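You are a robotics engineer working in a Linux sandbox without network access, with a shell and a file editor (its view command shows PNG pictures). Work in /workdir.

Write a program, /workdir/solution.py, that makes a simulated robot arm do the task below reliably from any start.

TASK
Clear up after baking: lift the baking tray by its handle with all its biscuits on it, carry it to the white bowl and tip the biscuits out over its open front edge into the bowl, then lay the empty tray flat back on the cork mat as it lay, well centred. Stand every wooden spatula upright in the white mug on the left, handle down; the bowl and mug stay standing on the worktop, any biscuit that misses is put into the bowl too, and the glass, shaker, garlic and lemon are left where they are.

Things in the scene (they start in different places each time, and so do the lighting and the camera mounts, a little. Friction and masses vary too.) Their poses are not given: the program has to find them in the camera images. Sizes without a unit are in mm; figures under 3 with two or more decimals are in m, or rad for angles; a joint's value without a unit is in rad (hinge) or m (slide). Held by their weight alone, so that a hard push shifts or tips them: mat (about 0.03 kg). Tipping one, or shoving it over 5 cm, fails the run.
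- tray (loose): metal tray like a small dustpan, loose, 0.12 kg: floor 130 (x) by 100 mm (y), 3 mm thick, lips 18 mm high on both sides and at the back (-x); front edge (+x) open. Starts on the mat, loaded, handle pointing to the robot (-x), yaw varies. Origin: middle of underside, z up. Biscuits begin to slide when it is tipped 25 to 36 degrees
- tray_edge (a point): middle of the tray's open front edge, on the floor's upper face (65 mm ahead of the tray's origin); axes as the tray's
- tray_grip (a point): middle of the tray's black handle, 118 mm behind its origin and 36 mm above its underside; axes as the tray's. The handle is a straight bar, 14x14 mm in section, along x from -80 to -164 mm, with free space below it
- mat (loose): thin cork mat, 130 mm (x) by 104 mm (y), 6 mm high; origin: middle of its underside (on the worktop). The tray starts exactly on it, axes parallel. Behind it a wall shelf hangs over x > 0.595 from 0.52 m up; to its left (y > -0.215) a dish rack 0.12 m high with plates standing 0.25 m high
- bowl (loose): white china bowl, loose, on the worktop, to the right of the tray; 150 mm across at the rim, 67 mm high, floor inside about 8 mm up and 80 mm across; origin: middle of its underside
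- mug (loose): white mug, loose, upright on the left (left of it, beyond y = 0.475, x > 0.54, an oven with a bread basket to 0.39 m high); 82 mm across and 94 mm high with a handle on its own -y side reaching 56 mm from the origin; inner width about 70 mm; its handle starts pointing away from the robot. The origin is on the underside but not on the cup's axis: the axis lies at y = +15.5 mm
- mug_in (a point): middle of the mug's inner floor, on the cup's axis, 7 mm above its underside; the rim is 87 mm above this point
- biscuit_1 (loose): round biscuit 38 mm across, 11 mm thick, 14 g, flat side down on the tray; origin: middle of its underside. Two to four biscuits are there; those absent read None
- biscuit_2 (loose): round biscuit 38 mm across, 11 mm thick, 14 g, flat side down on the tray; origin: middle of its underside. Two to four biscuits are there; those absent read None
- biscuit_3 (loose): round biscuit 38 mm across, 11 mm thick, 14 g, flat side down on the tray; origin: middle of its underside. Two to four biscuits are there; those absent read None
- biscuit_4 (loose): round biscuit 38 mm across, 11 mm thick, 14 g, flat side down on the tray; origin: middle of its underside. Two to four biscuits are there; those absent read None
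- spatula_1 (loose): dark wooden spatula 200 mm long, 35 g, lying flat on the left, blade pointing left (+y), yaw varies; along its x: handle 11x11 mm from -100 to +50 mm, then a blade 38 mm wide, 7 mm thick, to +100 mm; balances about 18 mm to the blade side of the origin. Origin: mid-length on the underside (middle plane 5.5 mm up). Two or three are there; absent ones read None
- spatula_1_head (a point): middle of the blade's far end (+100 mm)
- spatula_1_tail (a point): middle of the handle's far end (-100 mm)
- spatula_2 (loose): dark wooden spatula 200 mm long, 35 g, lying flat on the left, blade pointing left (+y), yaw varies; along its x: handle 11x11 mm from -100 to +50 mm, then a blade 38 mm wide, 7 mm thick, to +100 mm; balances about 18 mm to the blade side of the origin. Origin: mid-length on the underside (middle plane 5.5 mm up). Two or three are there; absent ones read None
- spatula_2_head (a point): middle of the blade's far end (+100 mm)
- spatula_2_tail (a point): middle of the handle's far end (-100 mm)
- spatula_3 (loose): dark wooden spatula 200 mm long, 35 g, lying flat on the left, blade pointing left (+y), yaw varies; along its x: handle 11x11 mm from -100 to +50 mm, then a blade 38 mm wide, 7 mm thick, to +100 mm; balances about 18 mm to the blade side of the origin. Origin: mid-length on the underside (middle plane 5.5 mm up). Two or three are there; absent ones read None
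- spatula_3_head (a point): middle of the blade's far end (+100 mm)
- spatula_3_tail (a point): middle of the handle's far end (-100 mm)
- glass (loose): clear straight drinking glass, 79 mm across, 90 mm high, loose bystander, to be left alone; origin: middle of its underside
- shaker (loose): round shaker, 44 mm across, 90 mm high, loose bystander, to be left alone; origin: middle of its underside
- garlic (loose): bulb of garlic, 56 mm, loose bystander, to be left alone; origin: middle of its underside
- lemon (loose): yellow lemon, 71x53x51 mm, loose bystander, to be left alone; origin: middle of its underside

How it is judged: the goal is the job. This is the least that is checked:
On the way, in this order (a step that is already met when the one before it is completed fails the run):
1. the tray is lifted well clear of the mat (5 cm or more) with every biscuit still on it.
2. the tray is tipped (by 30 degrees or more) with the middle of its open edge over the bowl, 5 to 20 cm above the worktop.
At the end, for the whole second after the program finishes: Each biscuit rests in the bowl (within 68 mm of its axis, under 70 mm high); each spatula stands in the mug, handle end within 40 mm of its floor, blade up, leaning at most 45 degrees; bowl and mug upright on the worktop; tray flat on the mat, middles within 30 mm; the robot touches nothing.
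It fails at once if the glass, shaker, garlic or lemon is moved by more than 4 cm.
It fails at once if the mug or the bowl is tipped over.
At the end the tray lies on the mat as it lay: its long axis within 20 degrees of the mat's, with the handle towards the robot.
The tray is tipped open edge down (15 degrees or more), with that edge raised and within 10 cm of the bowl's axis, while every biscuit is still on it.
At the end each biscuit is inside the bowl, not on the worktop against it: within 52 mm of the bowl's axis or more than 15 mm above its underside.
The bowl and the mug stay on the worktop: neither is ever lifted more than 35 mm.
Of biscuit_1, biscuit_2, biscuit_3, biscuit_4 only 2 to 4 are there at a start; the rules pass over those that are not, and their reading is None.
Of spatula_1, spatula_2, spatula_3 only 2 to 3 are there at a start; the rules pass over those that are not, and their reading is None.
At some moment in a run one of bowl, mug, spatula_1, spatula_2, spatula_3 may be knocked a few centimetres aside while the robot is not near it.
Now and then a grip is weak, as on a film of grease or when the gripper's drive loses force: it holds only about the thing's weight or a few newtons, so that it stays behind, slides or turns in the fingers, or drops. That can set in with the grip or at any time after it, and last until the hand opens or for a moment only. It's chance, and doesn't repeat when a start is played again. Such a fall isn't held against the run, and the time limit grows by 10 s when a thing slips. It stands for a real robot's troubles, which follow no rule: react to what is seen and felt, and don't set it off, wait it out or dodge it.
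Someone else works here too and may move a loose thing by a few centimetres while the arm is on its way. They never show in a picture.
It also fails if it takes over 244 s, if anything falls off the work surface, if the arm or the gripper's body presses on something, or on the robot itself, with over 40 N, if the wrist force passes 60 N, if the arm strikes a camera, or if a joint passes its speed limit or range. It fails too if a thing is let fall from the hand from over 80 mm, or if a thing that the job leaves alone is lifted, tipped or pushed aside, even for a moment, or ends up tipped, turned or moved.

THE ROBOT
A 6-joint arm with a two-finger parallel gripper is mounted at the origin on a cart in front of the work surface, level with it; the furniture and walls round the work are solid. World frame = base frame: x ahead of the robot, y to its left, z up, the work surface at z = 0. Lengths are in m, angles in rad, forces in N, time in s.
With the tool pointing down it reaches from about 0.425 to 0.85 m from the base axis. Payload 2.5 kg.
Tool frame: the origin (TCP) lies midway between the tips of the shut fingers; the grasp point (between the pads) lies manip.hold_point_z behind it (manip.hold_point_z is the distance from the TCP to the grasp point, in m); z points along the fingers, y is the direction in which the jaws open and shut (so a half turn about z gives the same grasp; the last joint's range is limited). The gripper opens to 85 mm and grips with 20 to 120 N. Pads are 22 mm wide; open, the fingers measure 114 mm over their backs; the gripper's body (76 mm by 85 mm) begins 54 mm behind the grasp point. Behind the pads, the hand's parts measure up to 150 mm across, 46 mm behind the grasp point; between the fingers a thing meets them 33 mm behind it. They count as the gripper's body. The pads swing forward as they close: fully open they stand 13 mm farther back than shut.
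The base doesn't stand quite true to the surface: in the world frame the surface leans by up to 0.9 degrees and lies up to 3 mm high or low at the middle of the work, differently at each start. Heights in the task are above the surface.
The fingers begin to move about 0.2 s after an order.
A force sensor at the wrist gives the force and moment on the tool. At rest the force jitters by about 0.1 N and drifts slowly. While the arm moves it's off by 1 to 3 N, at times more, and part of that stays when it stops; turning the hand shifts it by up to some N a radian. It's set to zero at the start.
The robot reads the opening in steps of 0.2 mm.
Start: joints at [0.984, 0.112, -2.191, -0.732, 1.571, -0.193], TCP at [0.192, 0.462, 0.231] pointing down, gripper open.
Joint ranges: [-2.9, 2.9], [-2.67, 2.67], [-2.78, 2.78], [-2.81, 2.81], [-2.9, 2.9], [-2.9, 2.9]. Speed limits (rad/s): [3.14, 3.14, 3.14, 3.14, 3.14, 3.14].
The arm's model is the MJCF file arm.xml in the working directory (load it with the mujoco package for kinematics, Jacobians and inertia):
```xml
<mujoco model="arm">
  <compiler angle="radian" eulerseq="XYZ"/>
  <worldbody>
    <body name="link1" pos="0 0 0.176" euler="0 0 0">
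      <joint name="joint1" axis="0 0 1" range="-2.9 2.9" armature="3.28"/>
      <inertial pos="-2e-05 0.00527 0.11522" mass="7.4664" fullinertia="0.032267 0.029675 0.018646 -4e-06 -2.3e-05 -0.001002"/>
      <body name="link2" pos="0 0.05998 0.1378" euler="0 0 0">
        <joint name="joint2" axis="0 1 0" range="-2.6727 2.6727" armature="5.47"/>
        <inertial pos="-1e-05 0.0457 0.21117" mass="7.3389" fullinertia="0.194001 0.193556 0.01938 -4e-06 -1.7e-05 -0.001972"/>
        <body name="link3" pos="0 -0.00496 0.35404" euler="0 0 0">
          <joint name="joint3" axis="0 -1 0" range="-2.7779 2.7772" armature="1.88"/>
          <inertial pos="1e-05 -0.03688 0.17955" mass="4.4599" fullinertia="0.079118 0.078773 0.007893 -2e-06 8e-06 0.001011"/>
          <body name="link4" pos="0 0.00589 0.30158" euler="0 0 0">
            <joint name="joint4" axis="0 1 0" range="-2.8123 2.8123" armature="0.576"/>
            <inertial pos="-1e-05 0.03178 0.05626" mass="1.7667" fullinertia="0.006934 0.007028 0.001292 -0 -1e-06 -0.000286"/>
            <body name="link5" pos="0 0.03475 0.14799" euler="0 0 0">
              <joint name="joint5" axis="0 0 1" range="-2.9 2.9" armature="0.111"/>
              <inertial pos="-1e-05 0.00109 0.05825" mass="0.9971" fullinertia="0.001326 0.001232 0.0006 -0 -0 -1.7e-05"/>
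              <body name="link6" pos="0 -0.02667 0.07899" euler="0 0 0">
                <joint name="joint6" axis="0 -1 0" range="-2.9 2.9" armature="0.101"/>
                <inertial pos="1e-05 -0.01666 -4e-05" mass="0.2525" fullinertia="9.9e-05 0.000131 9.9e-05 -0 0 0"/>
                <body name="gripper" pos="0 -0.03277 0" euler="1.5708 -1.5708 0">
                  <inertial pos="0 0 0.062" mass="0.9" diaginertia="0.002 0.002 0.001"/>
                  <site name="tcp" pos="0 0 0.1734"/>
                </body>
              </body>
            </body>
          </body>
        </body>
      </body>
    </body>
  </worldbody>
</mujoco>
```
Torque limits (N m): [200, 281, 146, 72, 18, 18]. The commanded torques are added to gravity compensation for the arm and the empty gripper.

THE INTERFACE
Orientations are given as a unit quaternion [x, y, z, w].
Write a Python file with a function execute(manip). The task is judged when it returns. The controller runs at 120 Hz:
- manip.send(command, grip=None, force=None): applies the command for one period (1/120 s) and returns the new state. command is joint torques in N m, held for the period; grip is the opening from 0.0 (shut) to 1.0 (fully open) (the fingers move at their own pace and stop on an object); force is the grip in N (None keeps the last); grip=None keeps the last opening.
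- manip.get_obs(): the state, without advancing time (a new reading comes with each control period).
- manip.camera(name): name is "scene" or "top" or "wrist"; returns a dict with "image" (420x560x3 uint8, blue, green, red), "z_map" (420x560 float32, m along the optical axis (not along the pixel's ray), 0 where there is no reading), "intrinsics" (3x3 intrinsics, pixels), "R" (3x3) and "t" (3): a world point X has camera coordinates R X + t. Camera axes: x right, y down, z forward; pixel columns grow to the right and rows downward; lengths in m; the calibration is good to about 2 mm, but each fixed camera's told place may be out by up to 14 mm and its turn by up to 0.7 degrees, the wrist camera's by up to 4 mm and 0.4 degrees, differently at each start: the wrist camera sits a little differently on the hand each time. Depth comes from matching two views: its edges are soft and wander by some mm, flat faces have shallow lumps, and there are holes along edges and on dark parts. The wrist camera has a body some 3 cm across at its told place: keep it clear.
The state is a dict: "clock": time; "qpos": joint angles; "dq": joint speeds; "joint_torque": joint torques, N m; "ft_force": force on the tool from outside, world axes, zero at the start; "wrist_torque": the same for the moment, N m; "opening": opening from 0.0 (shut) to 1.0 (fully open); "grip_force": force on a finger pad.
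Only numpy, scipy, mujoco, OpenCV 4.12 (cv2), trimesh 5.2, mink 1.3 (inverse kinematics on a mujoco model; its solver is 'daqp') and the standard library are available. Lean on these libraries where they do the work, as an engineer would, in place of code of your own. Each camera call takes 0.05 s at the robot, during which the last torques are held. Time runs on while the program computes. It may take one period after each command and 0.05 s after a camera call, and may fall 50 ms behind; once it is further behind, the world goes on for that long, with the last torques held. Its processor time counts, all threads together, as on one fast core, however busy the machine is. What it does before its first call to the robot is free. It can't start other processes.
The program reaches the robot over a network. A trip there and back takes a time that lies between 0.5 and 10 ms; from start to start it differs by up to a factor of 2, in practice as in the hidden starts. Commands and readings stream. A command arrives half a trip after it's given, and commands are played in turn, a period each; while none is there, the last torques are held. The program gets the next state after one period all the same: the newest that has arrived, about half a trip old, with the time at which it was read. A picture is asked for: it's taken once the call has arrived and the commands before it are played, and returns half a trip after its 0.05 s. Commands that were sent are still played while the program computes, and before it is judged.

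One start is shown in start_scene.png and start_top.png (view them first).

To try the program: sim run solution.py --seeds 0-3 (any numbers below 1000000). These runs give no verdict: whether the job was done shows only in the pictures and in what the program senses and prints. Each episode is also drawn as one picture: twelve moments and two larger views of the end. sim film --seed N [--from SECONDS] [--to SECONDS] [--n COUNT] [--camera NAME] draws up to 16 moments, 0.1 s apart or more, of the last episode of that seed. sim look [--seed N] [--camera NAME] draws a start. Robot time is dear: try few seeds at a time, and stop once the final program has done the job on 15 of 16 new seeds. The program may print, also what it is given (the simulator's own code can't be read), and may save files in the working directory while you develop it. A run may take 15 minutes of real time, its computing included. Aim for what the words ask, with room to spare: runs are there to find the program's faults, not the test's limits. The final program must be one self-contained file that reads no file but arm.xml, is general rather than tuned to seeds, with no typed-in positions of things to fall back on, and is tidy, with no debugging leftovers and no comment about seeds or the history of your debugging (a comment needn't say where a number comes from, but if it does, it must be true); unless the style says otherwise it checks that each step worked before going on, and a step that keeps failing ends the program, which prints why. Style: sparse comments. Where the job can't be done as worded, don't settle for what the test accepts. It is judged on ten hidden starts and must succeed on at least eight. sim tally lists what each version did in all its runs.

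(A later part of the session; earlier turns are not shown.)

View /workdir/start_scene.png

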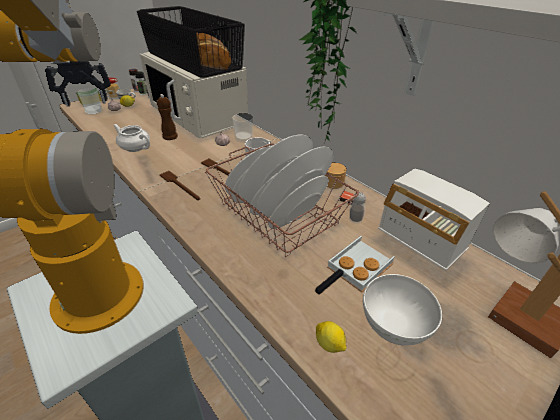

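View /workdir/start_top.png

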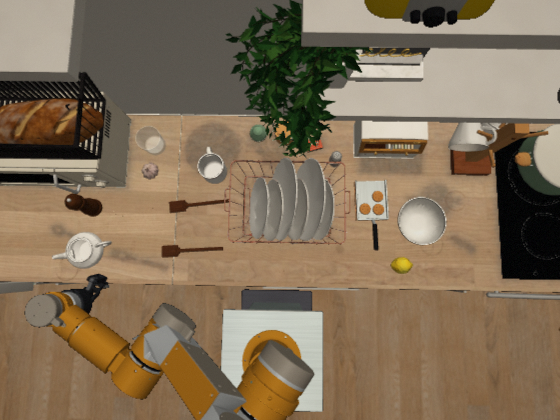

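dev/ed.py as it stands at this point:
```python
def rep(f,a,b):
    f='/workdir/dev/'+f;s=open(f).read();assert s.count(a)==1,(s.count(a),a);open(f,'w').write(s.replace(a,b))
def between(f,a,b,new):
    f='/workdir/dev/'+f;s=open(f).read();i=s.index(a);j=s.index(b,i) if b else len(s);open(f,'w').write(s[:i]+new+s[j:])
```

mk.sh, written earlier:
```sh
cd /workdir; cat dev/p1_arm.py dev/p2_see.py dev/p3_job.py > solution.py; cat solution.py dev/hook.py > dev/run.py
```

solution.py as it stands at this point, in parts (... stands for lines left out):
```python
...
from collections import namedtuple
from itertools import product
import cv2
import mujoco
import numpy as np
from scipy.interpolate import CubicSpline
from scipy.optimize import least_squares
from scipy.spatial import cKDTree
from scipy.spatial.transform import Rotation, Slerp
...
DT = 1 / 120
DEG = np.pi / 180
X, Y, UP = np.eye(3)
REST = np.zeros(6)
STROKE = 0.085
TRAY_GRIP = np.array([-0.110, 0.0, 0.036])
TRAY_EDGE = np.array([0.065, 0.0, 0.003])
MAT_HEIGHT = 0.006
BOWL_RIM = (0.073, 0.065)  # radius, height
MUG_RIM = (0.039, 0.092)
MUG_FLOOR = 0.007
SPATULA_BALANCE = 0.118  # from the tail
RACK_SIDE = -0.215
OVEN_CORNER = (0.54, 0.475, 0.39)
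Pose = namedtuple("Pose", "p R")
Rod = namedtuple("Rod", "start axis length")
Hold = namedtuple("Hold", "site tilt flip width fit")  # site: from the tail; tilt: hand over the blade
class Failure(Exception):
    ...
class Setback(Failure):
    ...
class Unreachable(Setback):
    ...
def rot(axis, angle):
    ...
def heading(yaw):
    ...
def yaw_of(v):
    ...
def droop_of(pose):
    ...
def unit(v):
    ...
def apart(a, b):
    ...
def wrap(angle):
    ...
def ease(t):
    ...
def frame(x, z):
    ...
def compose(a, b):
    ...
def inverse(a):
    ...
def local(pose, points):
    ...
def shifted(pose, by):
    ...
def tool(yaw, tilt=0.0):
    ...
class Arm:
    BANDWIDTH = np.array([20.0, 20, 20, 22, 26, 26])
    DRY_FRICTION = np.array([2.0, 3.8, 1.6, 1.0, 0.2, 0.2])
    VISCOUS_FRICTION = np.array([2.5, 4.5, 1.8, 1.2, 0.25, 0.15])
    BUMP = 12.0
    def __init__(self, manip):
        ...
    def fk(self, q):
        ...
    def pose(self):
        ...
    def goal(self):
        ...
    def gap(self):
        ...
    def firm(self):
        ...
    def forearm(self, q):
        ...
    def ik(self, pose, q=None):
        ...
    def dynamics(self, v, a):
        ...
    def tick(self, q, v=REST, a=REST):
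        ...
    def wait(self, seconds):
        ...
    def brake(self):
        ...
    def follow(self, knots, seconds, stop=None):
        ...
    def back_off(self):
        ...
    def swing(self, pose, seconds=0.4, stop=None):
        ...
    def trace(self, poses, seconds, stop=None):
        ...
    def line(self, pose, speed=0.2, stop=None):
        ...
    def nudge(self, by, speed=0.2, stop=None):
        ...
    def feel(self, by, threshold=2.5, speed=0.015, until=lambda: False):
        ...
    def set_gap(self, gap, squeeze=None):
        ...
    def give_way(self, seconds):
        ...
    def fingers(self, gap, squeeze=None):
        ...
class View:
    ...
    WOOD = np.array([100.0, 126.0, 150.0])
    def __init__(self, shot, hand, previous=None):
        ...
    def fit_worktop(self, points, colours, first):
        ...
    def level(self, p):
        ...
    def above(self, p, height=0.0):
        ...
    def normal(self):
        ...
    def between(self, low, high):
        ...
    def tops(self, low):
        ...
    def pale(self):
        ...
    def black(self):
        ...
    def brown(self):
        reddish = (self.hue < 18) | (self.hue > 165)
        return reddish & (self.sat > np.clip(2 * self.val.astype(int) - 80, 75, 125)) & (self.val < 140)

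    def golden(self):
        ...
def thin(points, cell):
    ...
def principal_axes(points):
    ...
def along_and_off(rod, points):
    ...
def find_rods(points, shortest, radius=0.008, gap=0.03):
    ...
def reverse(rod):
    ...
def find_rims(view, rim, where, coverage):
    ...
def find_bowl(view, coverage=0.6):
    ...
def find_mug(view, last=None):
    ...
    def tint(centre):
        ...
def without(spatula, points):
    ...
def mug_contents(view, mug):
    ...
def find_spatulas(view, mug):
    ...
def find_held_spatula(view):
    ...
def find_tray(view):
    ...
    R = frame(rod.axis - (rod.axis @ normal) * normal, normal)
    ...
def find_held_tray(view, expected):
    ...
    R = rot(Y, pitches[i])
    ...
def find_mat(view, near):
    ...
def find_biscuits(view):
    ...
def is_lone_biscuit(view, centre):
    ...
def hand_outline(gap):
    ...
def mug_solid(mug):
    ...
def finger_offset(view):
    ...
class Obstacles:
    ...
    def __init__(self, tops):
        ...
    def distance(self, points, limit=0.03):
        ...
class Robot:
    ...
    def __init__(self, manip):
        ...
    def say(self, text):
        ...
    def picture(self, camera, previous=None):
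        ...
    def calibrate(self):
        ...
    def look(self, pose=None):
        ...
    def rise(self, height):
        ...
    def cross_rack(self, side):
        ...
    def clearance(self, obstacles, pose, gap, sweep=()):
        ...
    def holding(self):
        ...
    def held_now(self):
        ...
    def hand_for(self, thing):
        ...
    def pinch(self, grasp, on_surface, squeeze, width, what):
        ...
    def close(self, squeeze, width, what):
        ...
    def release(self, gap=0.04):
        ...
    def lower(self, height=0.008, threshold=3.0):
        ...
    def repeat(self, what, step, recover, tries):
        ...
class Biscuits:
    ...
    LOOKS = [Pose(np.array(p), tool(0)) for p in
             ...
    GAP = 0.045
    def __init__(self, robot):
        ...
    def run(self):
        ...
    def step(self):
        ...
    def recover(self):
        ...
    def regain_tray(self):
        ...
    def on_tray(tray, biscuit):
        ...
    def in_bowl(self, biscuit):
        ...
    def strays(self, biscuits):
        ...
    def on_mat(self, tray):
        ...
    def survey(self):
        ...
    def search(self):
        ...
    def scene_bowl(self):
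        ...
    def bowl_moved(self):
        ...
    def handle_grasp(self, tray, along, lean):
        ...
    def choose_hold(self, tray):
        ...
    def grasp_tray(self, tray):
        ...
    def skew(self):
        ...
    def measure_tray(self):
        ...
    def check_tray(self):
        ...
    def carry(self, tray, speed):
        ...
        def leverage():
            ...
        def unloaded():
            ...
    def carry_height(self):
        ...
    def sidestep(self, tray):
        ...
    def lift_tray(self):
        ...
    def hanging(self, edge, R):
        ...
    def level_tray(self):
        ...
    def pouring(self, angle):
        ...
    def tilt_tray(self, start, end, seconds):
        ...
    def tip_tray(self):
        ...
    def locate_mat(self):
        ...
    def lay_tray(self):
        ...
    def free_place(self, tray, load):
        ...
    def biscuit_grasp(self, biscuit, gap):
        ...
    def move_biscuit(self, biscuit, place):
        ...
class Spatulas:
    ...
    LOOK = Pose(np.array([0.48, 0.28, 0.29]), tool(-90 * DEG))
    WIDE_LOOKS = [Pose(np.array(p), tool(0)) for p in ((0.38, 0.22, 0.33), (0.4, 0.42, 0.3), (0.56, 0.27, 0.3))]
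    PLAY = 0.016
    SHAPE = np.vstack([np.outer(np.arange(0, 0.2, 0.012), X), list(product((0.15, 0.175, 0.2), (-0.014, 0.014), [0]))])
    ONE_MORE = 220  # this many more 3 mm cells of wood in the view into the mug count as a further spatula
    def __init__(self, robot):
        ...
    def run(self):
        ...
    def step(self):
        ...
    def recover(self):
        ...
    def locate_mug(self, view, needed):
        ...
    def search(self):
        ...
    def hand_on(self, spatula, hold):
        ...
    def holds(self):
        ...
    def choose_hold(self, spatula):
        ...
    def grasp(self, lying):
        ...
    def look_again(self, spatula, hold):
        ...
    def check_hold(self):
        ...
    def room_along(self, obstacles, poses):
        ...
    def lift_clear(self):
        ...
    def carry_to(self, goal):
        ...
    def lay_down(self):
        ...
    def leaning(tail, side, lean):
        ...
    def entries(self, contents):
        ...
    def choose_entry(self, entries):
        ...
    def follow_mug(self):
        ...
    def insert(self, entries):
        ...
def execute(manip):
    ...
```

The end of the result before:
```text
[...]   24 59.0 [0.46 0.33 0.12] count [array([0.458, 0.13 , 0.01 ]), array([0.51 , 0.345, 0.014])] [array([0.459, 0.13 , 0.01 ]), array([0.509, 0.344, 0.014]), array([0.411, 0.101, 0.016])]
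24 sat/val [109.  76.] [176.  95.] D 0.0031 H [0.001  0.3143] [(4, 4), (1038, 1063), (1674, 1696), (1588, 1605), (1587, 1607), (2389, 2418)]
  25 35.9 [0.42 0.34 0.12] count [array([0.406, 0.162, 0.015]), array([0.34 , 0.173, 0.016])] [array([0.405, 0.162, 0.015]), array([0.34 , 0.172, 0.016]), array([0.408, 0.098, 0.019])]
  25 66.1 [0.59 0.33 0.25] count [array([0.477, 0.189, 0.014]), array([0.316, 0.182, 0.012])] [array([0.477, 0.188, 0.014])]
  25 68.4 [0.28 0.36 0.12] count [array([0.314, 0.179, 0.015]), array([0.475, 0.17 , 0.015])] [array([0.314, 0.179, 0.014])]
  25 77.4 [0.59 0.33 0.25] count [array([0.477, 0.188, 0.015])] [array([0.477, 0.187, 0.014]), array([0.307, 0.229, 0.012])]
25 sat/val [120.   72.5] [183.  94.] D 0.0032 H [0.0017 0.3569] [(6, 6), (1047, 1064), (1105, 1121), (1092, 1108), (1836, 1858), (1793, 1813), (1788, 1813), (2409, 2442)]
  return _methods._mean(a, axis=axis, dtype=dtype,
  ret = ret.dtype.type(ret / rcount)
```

```bash
cd /workdir/dev && python - <<'E'
from ed import *
rep('p2_see.py',"return reddish & (self.sat > np.clip(2 * self.val.astype(int) - 80, 75, 125)) & (self.val < 140)","return reddish & np.where(self.val < 80, self.sat > 75, (self.sat > 125) & (self.val < 140))")
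E
cd ..; sh dev/mk.sh; cmp solution.py dev/old_solution.py && md5sum solution.py && sim run solution.py --seeds 108-111
```

```text
cd344becbb89c0a02d1080ad3342fd9b  solution.py
seed 108: ran (77.98 s)
  peaks (forces smoothed over 0.04 s; joint_speed as a share of its limit): {'wrist_N': 6.96, 'joint_speed': 0.7}; upsets: ['bowl was moved 27 mm at 4.8 s', 'mug knocked at 50.6 s']
  printed:
       4.2 s  4 biscuits on the tray
       7.7 s  the bowl has moved
      28.5 s  tray on the mat, no biscuit outside the bowl, 2 seen in it
      33.7 s  0 spatulas in the mug, 2 outside
      55.2 s  1 spatulas in the mug, 1 outside
      76.4 s  2 spatulas in the mug, 0 outside
      76.4 s  done
seed 109: ran (76.58 s)
  peaks (forces smoothed over 0.04 s; joint_speed as a share of its limit): {'wrist_N': 7.65, 'joint_speed': 0.7}
  printed:
       4.2 s  2 biscuits on the tray
      25.8 s  tray on the mat, no biscuit outside the bowl, 2 seen in it
      31.3 s  0 spatulas in the mug, 2 outside
      53.5 s  1 spatulas in the mug, 1 outside
      75.0 s  2 spatulas in the mug, 0 outside
      75.0 s  done
seed 110: ran (97.52 s, 0.05 s of it while the program computed)
  peaks (forces smoothed over 0.04 s; joint_speed as a share of its limit): {'wrist_N': 6.79, 'joint_speed': 0.7}; upsets: ['spatula_1 knocked at 49.8 s']
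  printed:
       4.2 s  3 biscuits on the tray
      25.7 s  tray on the mat, no biscuit outside the bowl, 3 seen in it
      31.1 s  0 spatulas in the mug, 3 outside
      52.7 s  1 spatulas in the mug, 2 outside
      74.7 s  2 spatulas in the mug, 1 outside
      95.9 s  3 spatulas in the mug, 0 outside
      95.9 s  done
seed 111: ran (80.21 s, 0.05 s of it while the program computed)
  peaks (forces smoothed over 0.04 s; joint_speed as a share of its limit): {'wrist_N': 7.68, 'joint_speed': 0.7}; upsets: ['bowl knocked at 11.2 s']
  printed:
       4.2 s  4 biscuits on the tray
      11.9 s  the bowl has moved
      30.4 s  tray on the mat, no biscuit outside the bowl, 2 seen in it
      35.6 s  0 spatulas in the mug, 2 outside
      57.1 s  1 spatulas in the mug, 1 outside
      78.6 s  2 spatulas in the mug, 0 outside
      78.6 s  done
seed 108 drawn, picture: /workdir/pics/film_50_108.png
seed 109 drawn, picture: /workdir/pics/film_50_109.png
seed 110 drawn, picture: /workdir/pics/film_50_110.png
seed 111 drawn, picture: /workdir/pics/film_50_111.png
4 run
```

View /workdir/pics/film_50_108.png

View /workdir/pics/film_50_109.png

View /workdir/pics/film_50_110.png

View /workdir/pics/film_50_111.png

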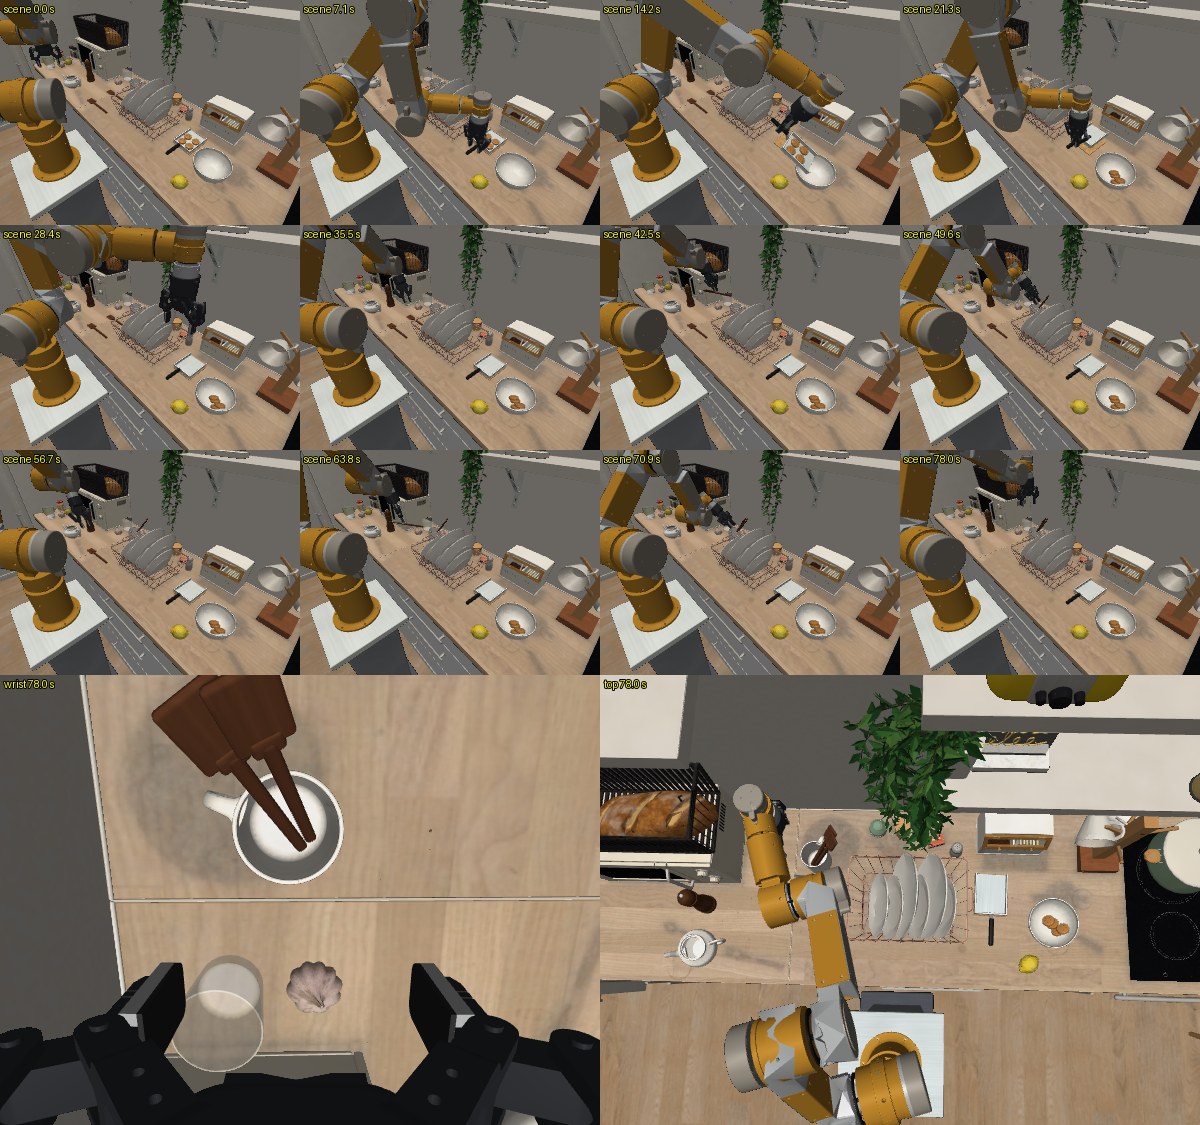

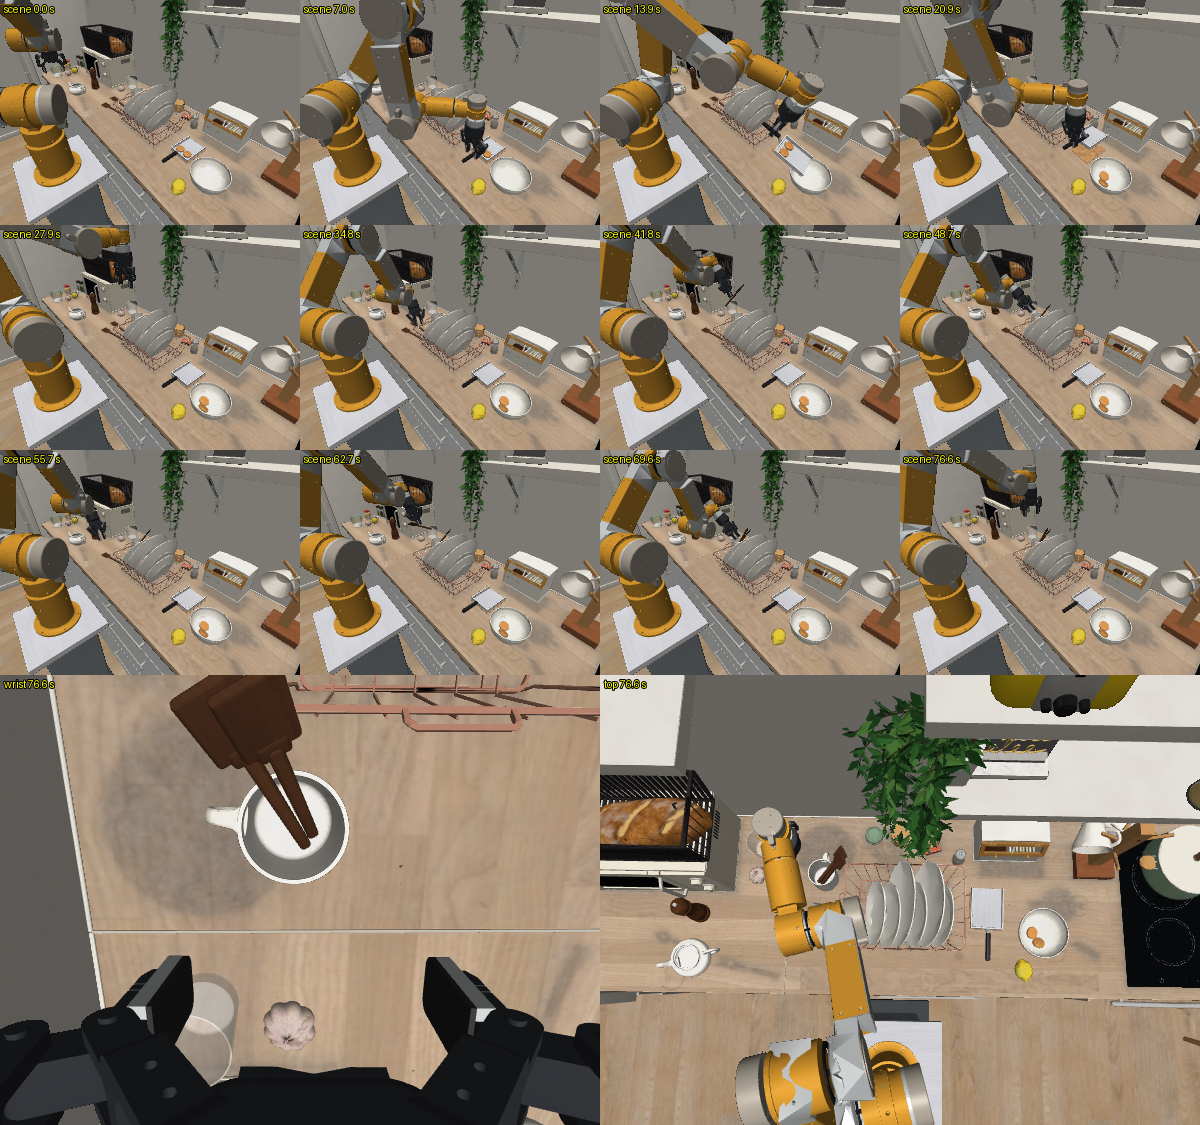

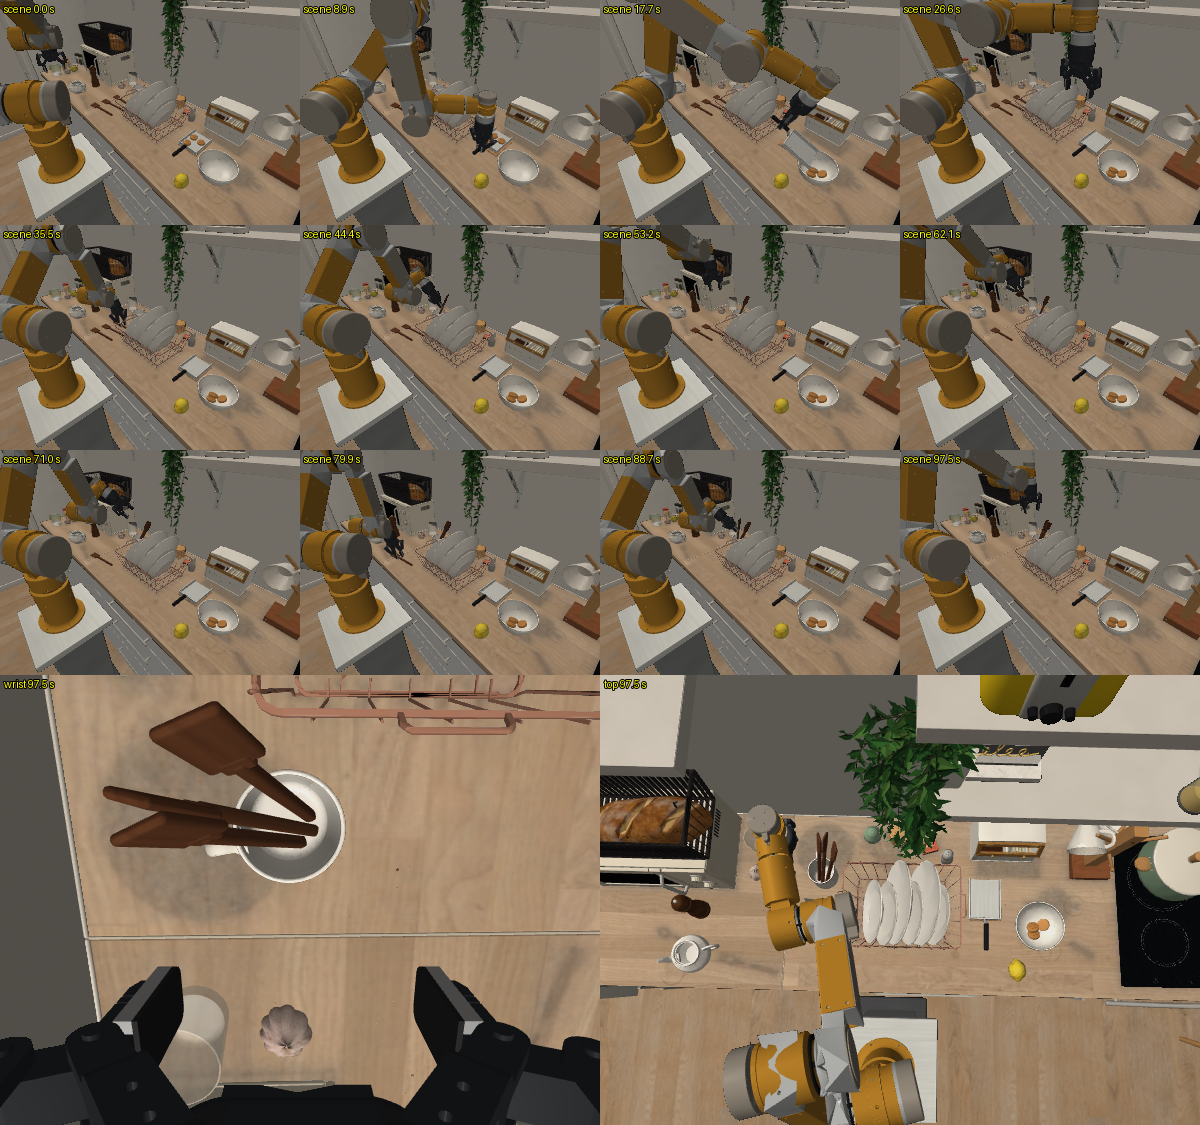

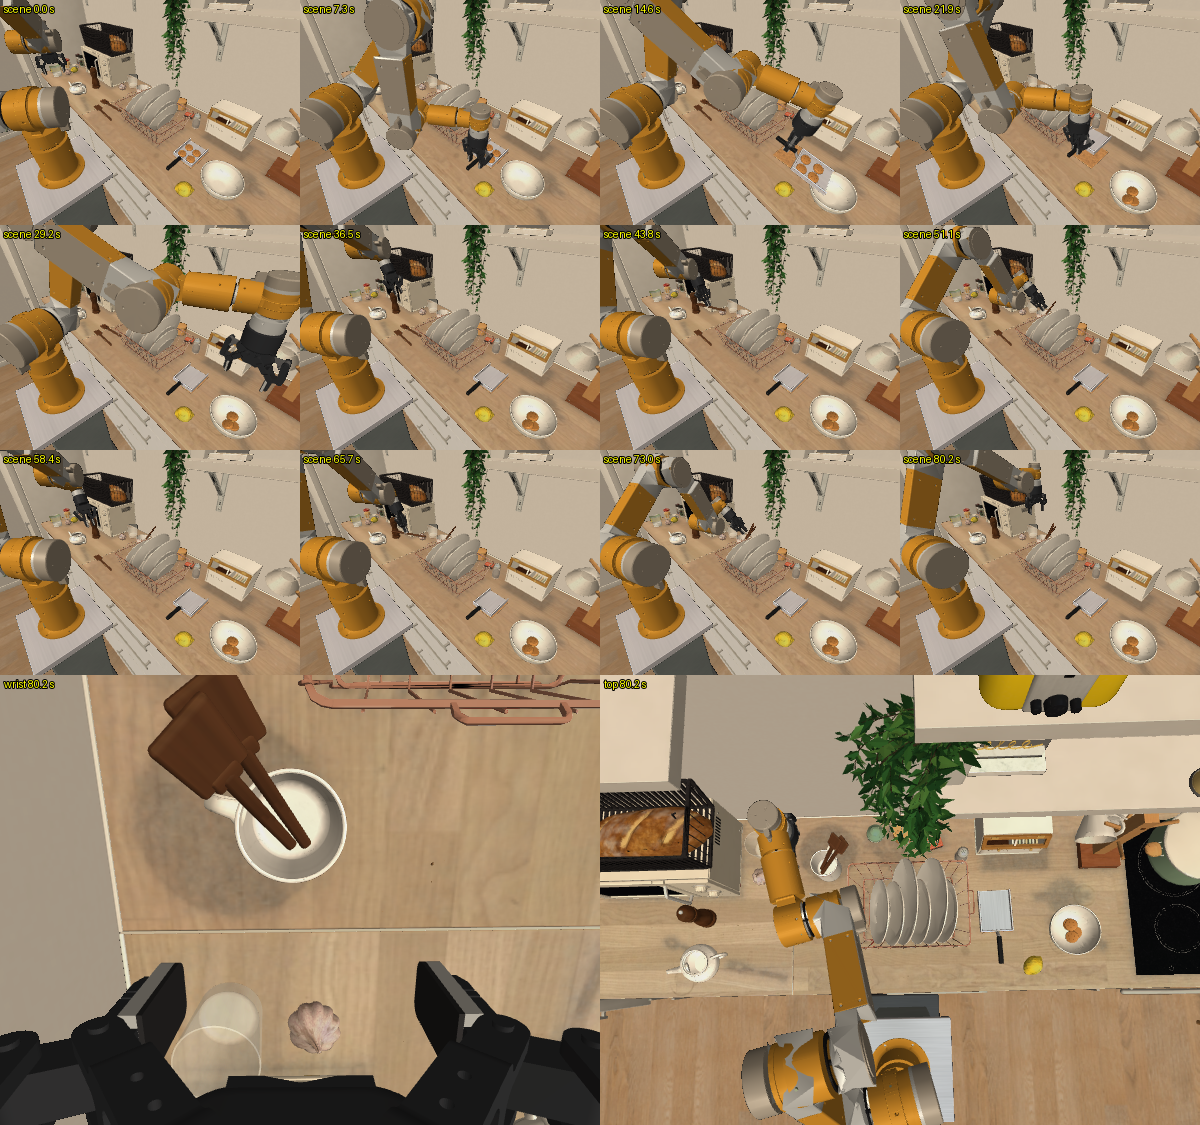

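```bash
cd /workdir && sim film --seed 111 --from 16 --to 28.6 --n 4 --camera wrist; sim run solution.py --seeds 112-115
```

```text
picture: /workdir/pics/part_12_111.png
seed 112: ran (77.29 s)
  peaks (forces smoothed over 0.04 s; joint_speed as a share of its limit): {'wrist_N': 6.79, 'joint_speed': 0.7}; upsets: ['bowl knocked at 46.7 s']
  printed:
       4.2 s  2 biscuits on the tray
      27.2 s  tray on the mat, no biscuit outside the bowl, 2 seen in it
      32.8 s  0 spatulas in the mug, 2 outside
      54.2 s  1 spatulas in the mug, 1 outside
      75.7 s  2 spatulas in the mug, 0 outside
      75.7 s  done
seed 113: ran (76.86 s, 0.06 s of it while the program computed)
  peaks (forces smoothed over 0.04 s; joint_speed as a share of its limit): {'wrist_N': 8.33, 'joint_speed': 0.7}
  printed:
       4.2 s  2 biscuits on the tray
      26.3 s  tray on the mat, no biscuit outside the bowl, 2 seen in it
      31.8 s  0 spatulas in the mug, 2 outside
      53.6 s  1 spatulas in the mug, 1 outside
      75.3 s  2 spatulas in the mug, 0 outside
      75.3 s  done
seed 114: ran (76.77 s)
  peaks (forces smoothed over 0.04 s; joint_speed as a share of its limit): {'wrist_N': 8.33, 'joint_speed': 0.7}; upsets: ['bowl knocked at 9.6 s']
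  printed:
       4.2 s  2 biscuits on the tray
      10.5 s  the bowl has moved
      26.5 s  tray on the mat, no biscuit outside the bowl, 2 seen in it
      32.0 s  0 spatulas in the mug, 2 outside
      53.6 s  1 spatulas in the mug, 1 outside
      75.2 s  2 spatulas in the mug, 0 outside
      75.2 s  done
seed 115: ran (78.43 s, 0.1 s of it while the program computed)
  peaks (forces smoothed over 0.04 s; joint_speed as a share of its limit): {'wrist_N': 6.01, 'joint_speed': 0.71}; upsets: ['bowl knocked at 29.6 s']
  printed:
       4.2 s  3 biscuits on the tray
      28.8 s  tray on the mat, no biscuit outside the bowl, 2 seen in it
      34.0 s  0 spatulas in the mug, 2 outside
      55.4 s  1 spatulas in the mug, 1 outside
      76.8 s  2 spatulas in the mug, 0 outside
      76.8 s  done
seed 112 drawn, picture: /workdir/pics/film_54_112.png
seed 113 drawn, picture: /workdir/pics/film_54_113.png
seed 114 drawn, picture: /workdir/pics/film_54_114.png
seed 115 drawn, picture: /workdir/pics/film_54_115.png
4 run
```

View /workdir/pics/part_12_111.png

View /workdir/pics/film_54_112.png

View /workdir/pics/film_54_113.png

View /workdir/pics/film_54_114.png

View /workdir/pics/film_54_115.png

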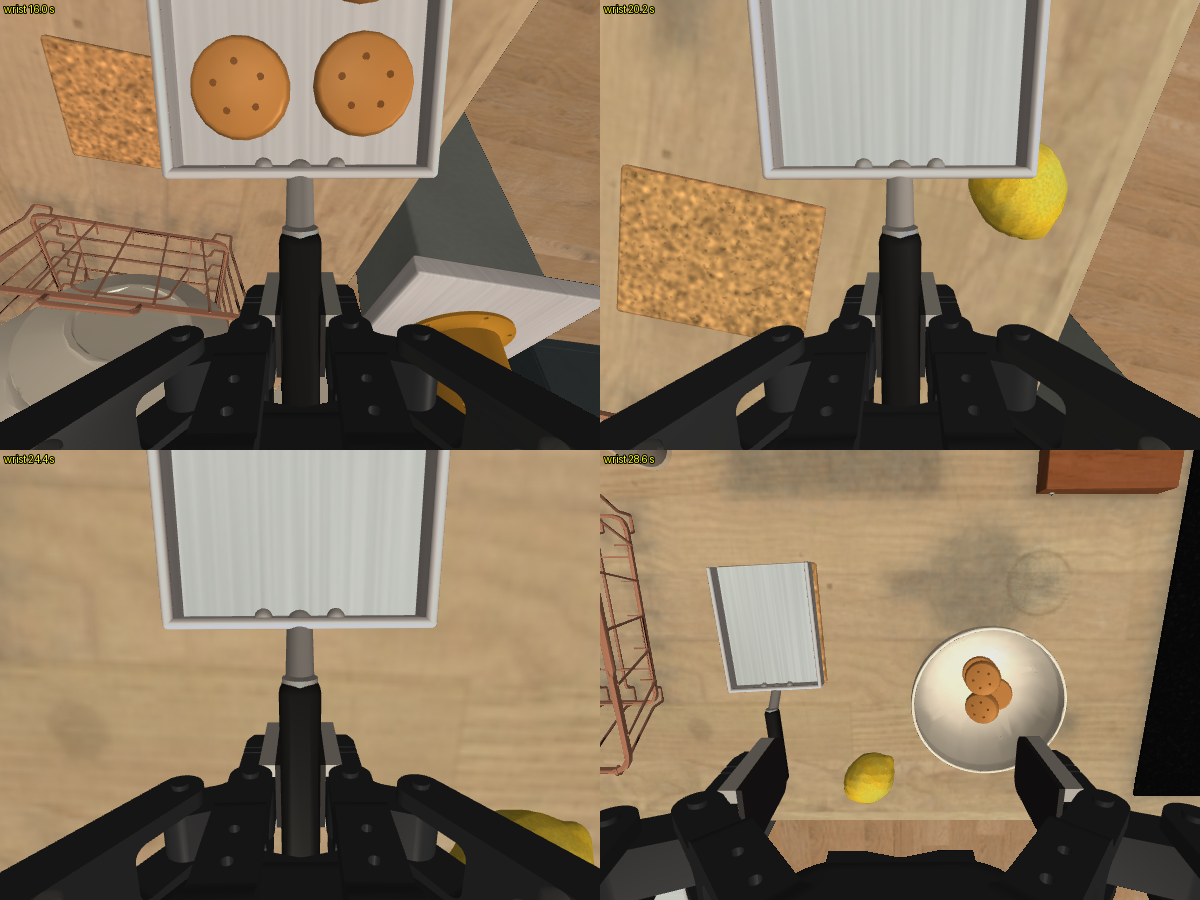

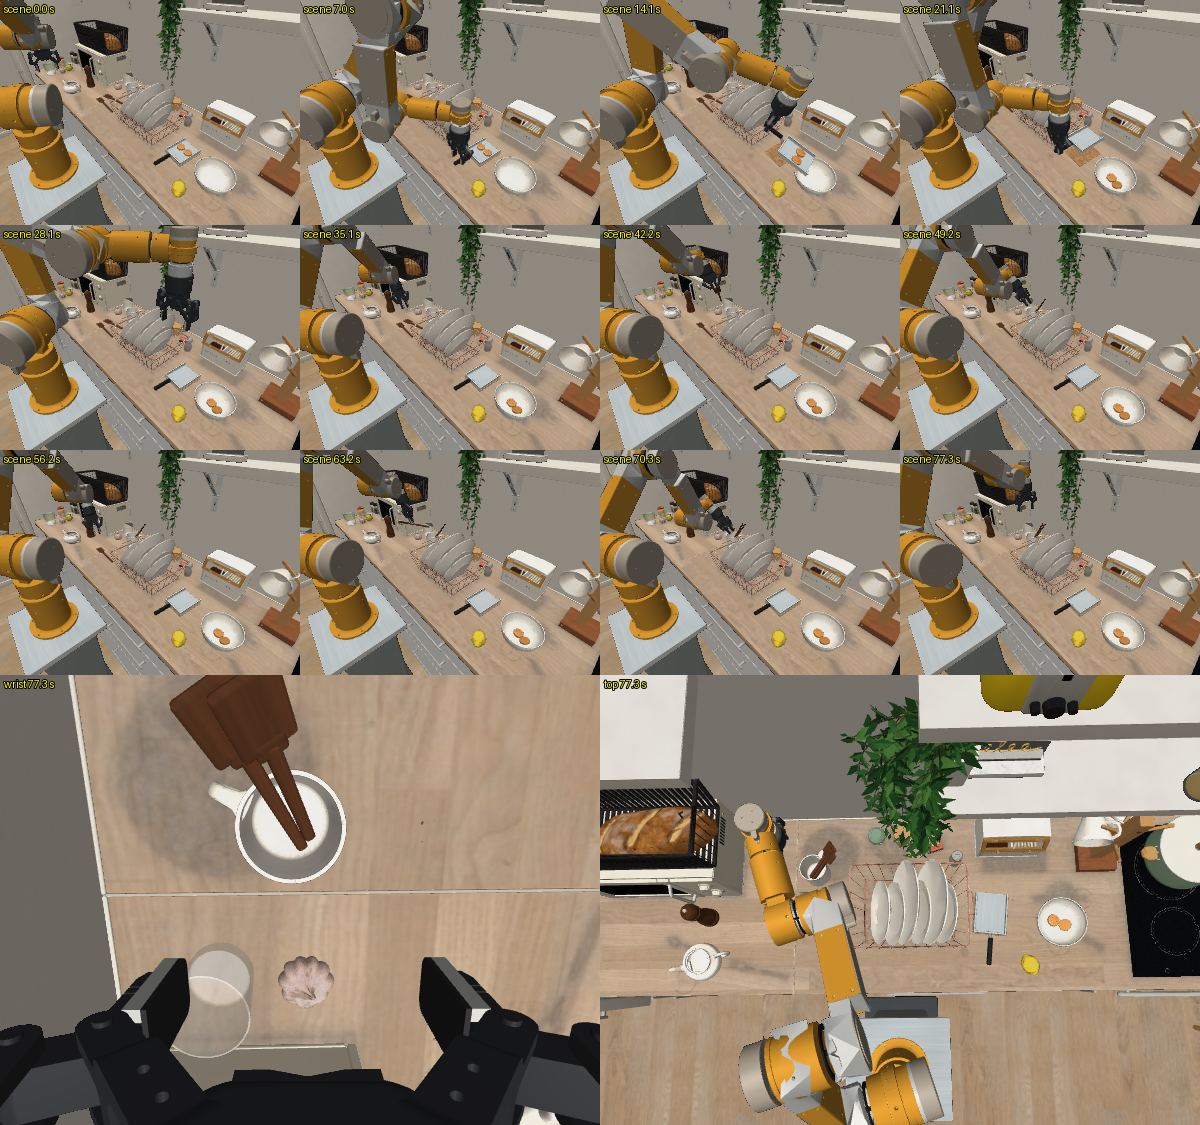

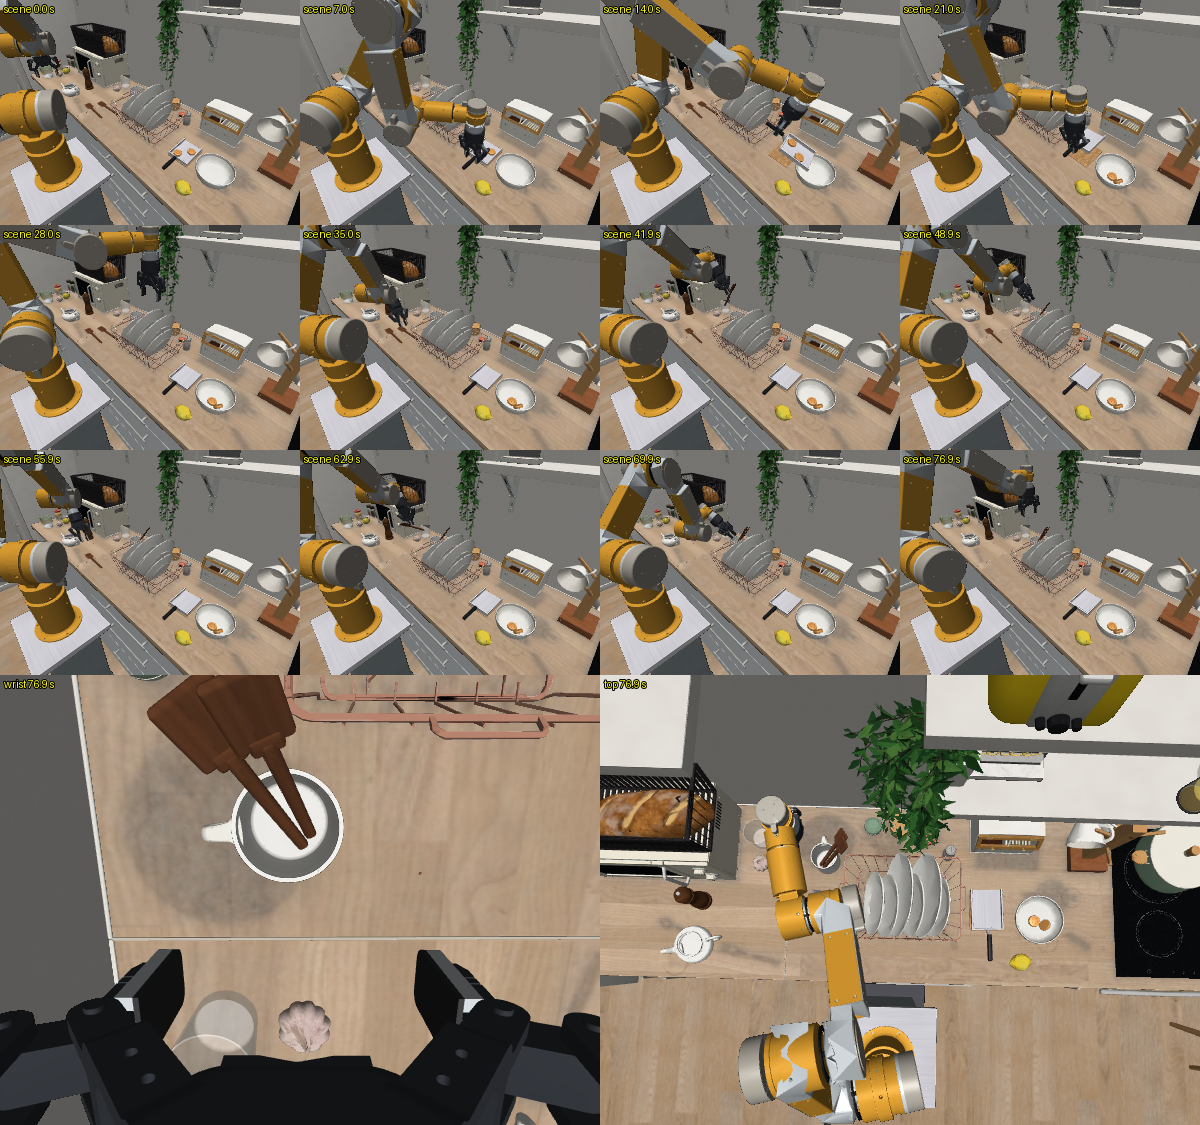

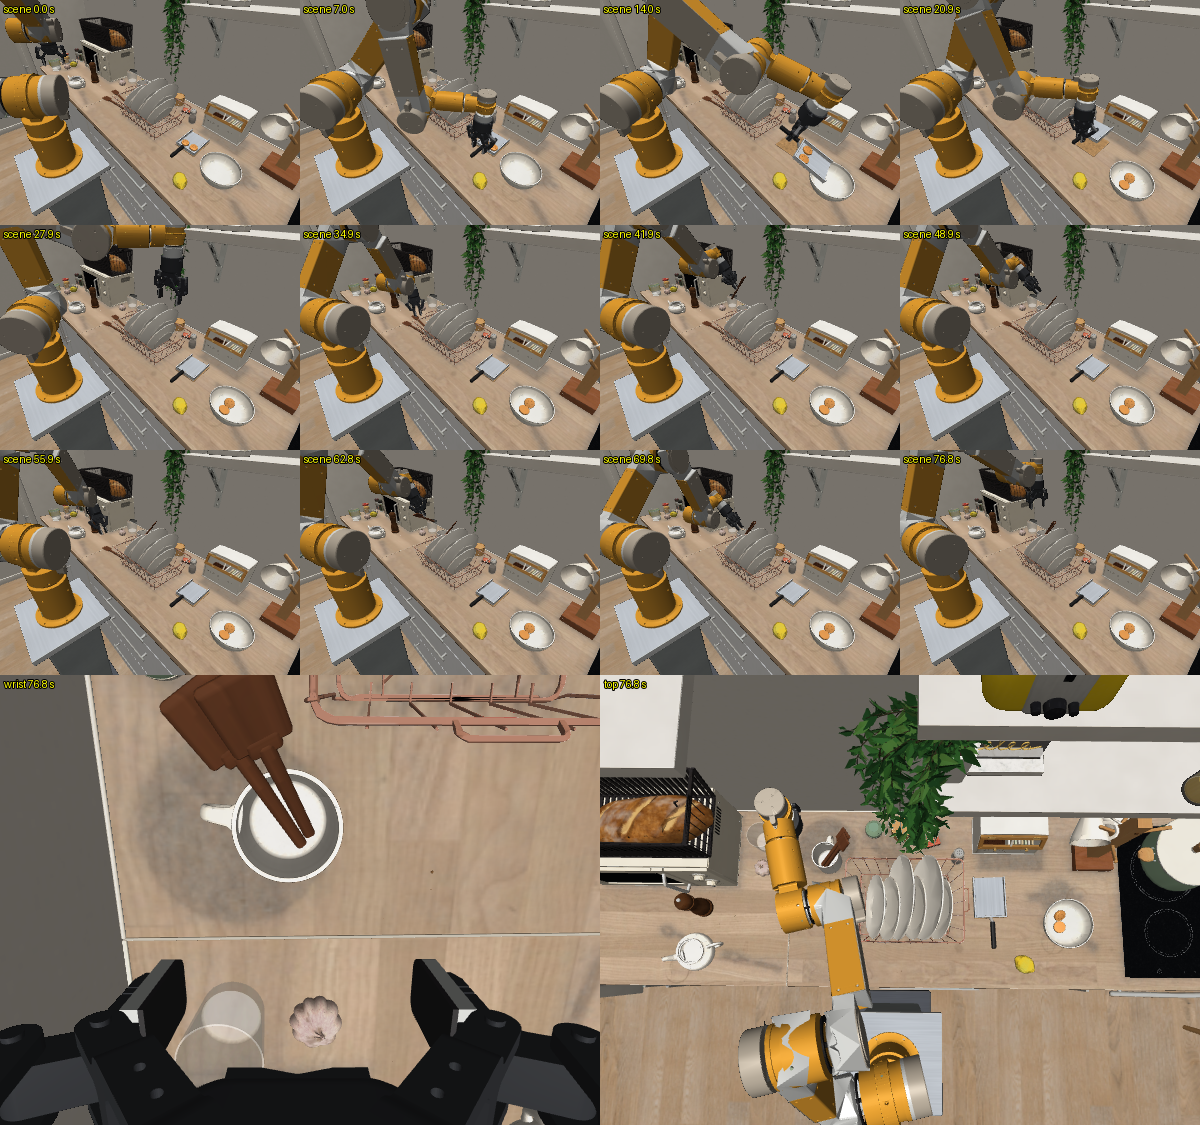

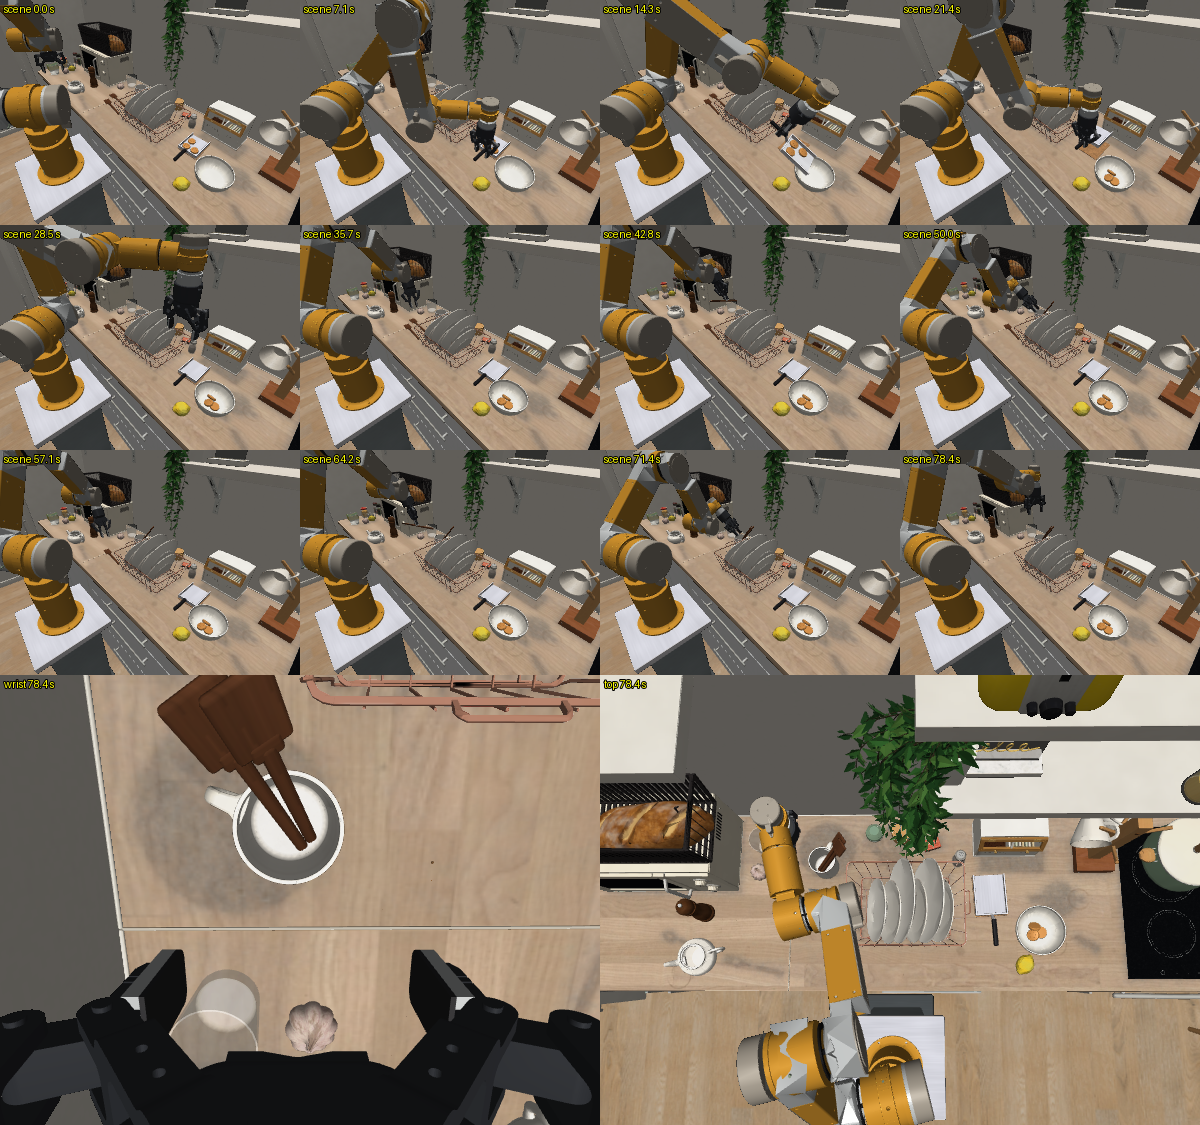

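```bash
cd /workdir && sim run solution.py --seeds 116-119
```

```text
seed 116: ran (132.92 s)
  peaks (forces smoothed over 0.04 s; joint_speed as a share of its limit): {'wrist_N': 8.52, 'joint_speed': 0.71}; upsets: ['spatula_1 knocked at 41.0 s']
  printed:
       4.2 s  2 biscuits on the tray
      26.3 s  tray on the mat, no biscuit outside the bowl, 2 seen in it
      31.9 s  0 spatulas in the mug, 3 outside
      37.7 s  setback: the grip gave way
      41.6 s  0 spatulas in the mug, 3 outside
      43.6 s  setback: the spatula is no longer where it was
      46.5 s  0 spatulas in the mug, 3 outside
      68.3 s  1 spatulas in the mug, 2 outside
      90.2 s  2 spatulas in the mug, 1 outside
     109.2 s  2 spatulas in the mug, 1 outside
     131.3 s  3 spatulas in the mug, 0 outside
     131.3 s  done
seed 117: ran (97.07 s, 0.05 s of it while the program computed)
  peaks (forces smoothed over 0.04 s; joint_speed as a share of its limit): {'wrist_N': 8.7, 'joint_speed': 0.7}; upsets: ['bowl was moved 29 mm at 4.7 s', 'bowl knocked at 43.2 s']
  printed:
       4.2 s  2 biscuits on the tray
       7.8 s  the bowl has moved
      26.0 s  tray on the mat, no biscuit outside the bowl, 2 seen in it
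      31.5 s  0 spatulas in the mug, 3 outside
      52.9 s  1 spatulas in the mug, 2 outside
      74.2 s  2 spatulas in the mug, 1 outside
      95.5 s  3 spatulas in the mug, 0 outside
      95.5 s  done
seed 118: ran (100.02 s, 0.05 s of it while the program computed)
  peaks (forces smoothed over 0.04 s; joint_speed as a share of its limit): {'wrist_N': 8.93, 'joint_speed': 0.7}; upsets: ['bowl was moved 15 mm at 5.1 s', 'mug knocked at 20.4 s']
  printed:
       4.2 s  3 biscuits on the tray
       7.9 s  the bowl has moved
      28.7 s  tray on the mat, no biscuit outside the bowl, 2 seen in it
      33.8 s  0 spatulas in the mug, 3 outside
      55.4 s  1 spatulas in the mug, 2 outside
      76.9 s  2 spatulas in the mug, 1 outside
      98.4 s  3 spatulas in the mug, 0 outside
      98.4 s  done
seed 119: ran (107.35 s)
  peaks (forces smoothed over 0.04 s; joint_speed as a share of its limit): {'wrist_N': 8.55, 'joint_speed': 0.7}; upsets: ['bowl was moved 27 mm at 5.0 s', 'spatula_2 knocked at 39.6 s']
  printed:
       4.2 s  4 biscuits on the tray
       7.7 s  the bowl has moved
      26.0 s  tray on the mat, no biscuit outside the bowl, 4 seen in it
      31.5 s  0 spatulas in the mug, 3 outside
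      52.9 s  1 spatulas in the mug, 2 outside
      74.3 s  2 spatulas in the mug, 1 outside
      80.2 s  setback: the grip gave way
      84.0 s  2 spatulas in the mug, 1 outside
     105.8 s  3 spatulas in the mug, 0 outside
     105.8 s  done
seed 116 drawn, picture: /workdir/pics/film_58_116.png
seed 117 drawn, picture: /workdir/pics/film_58_117.png
seed 118 drawn, picture: /workdir/pics/film_58_118.png
seed 119 drawn, picture: /workdir/pics/film_58_119.png
4 run
```

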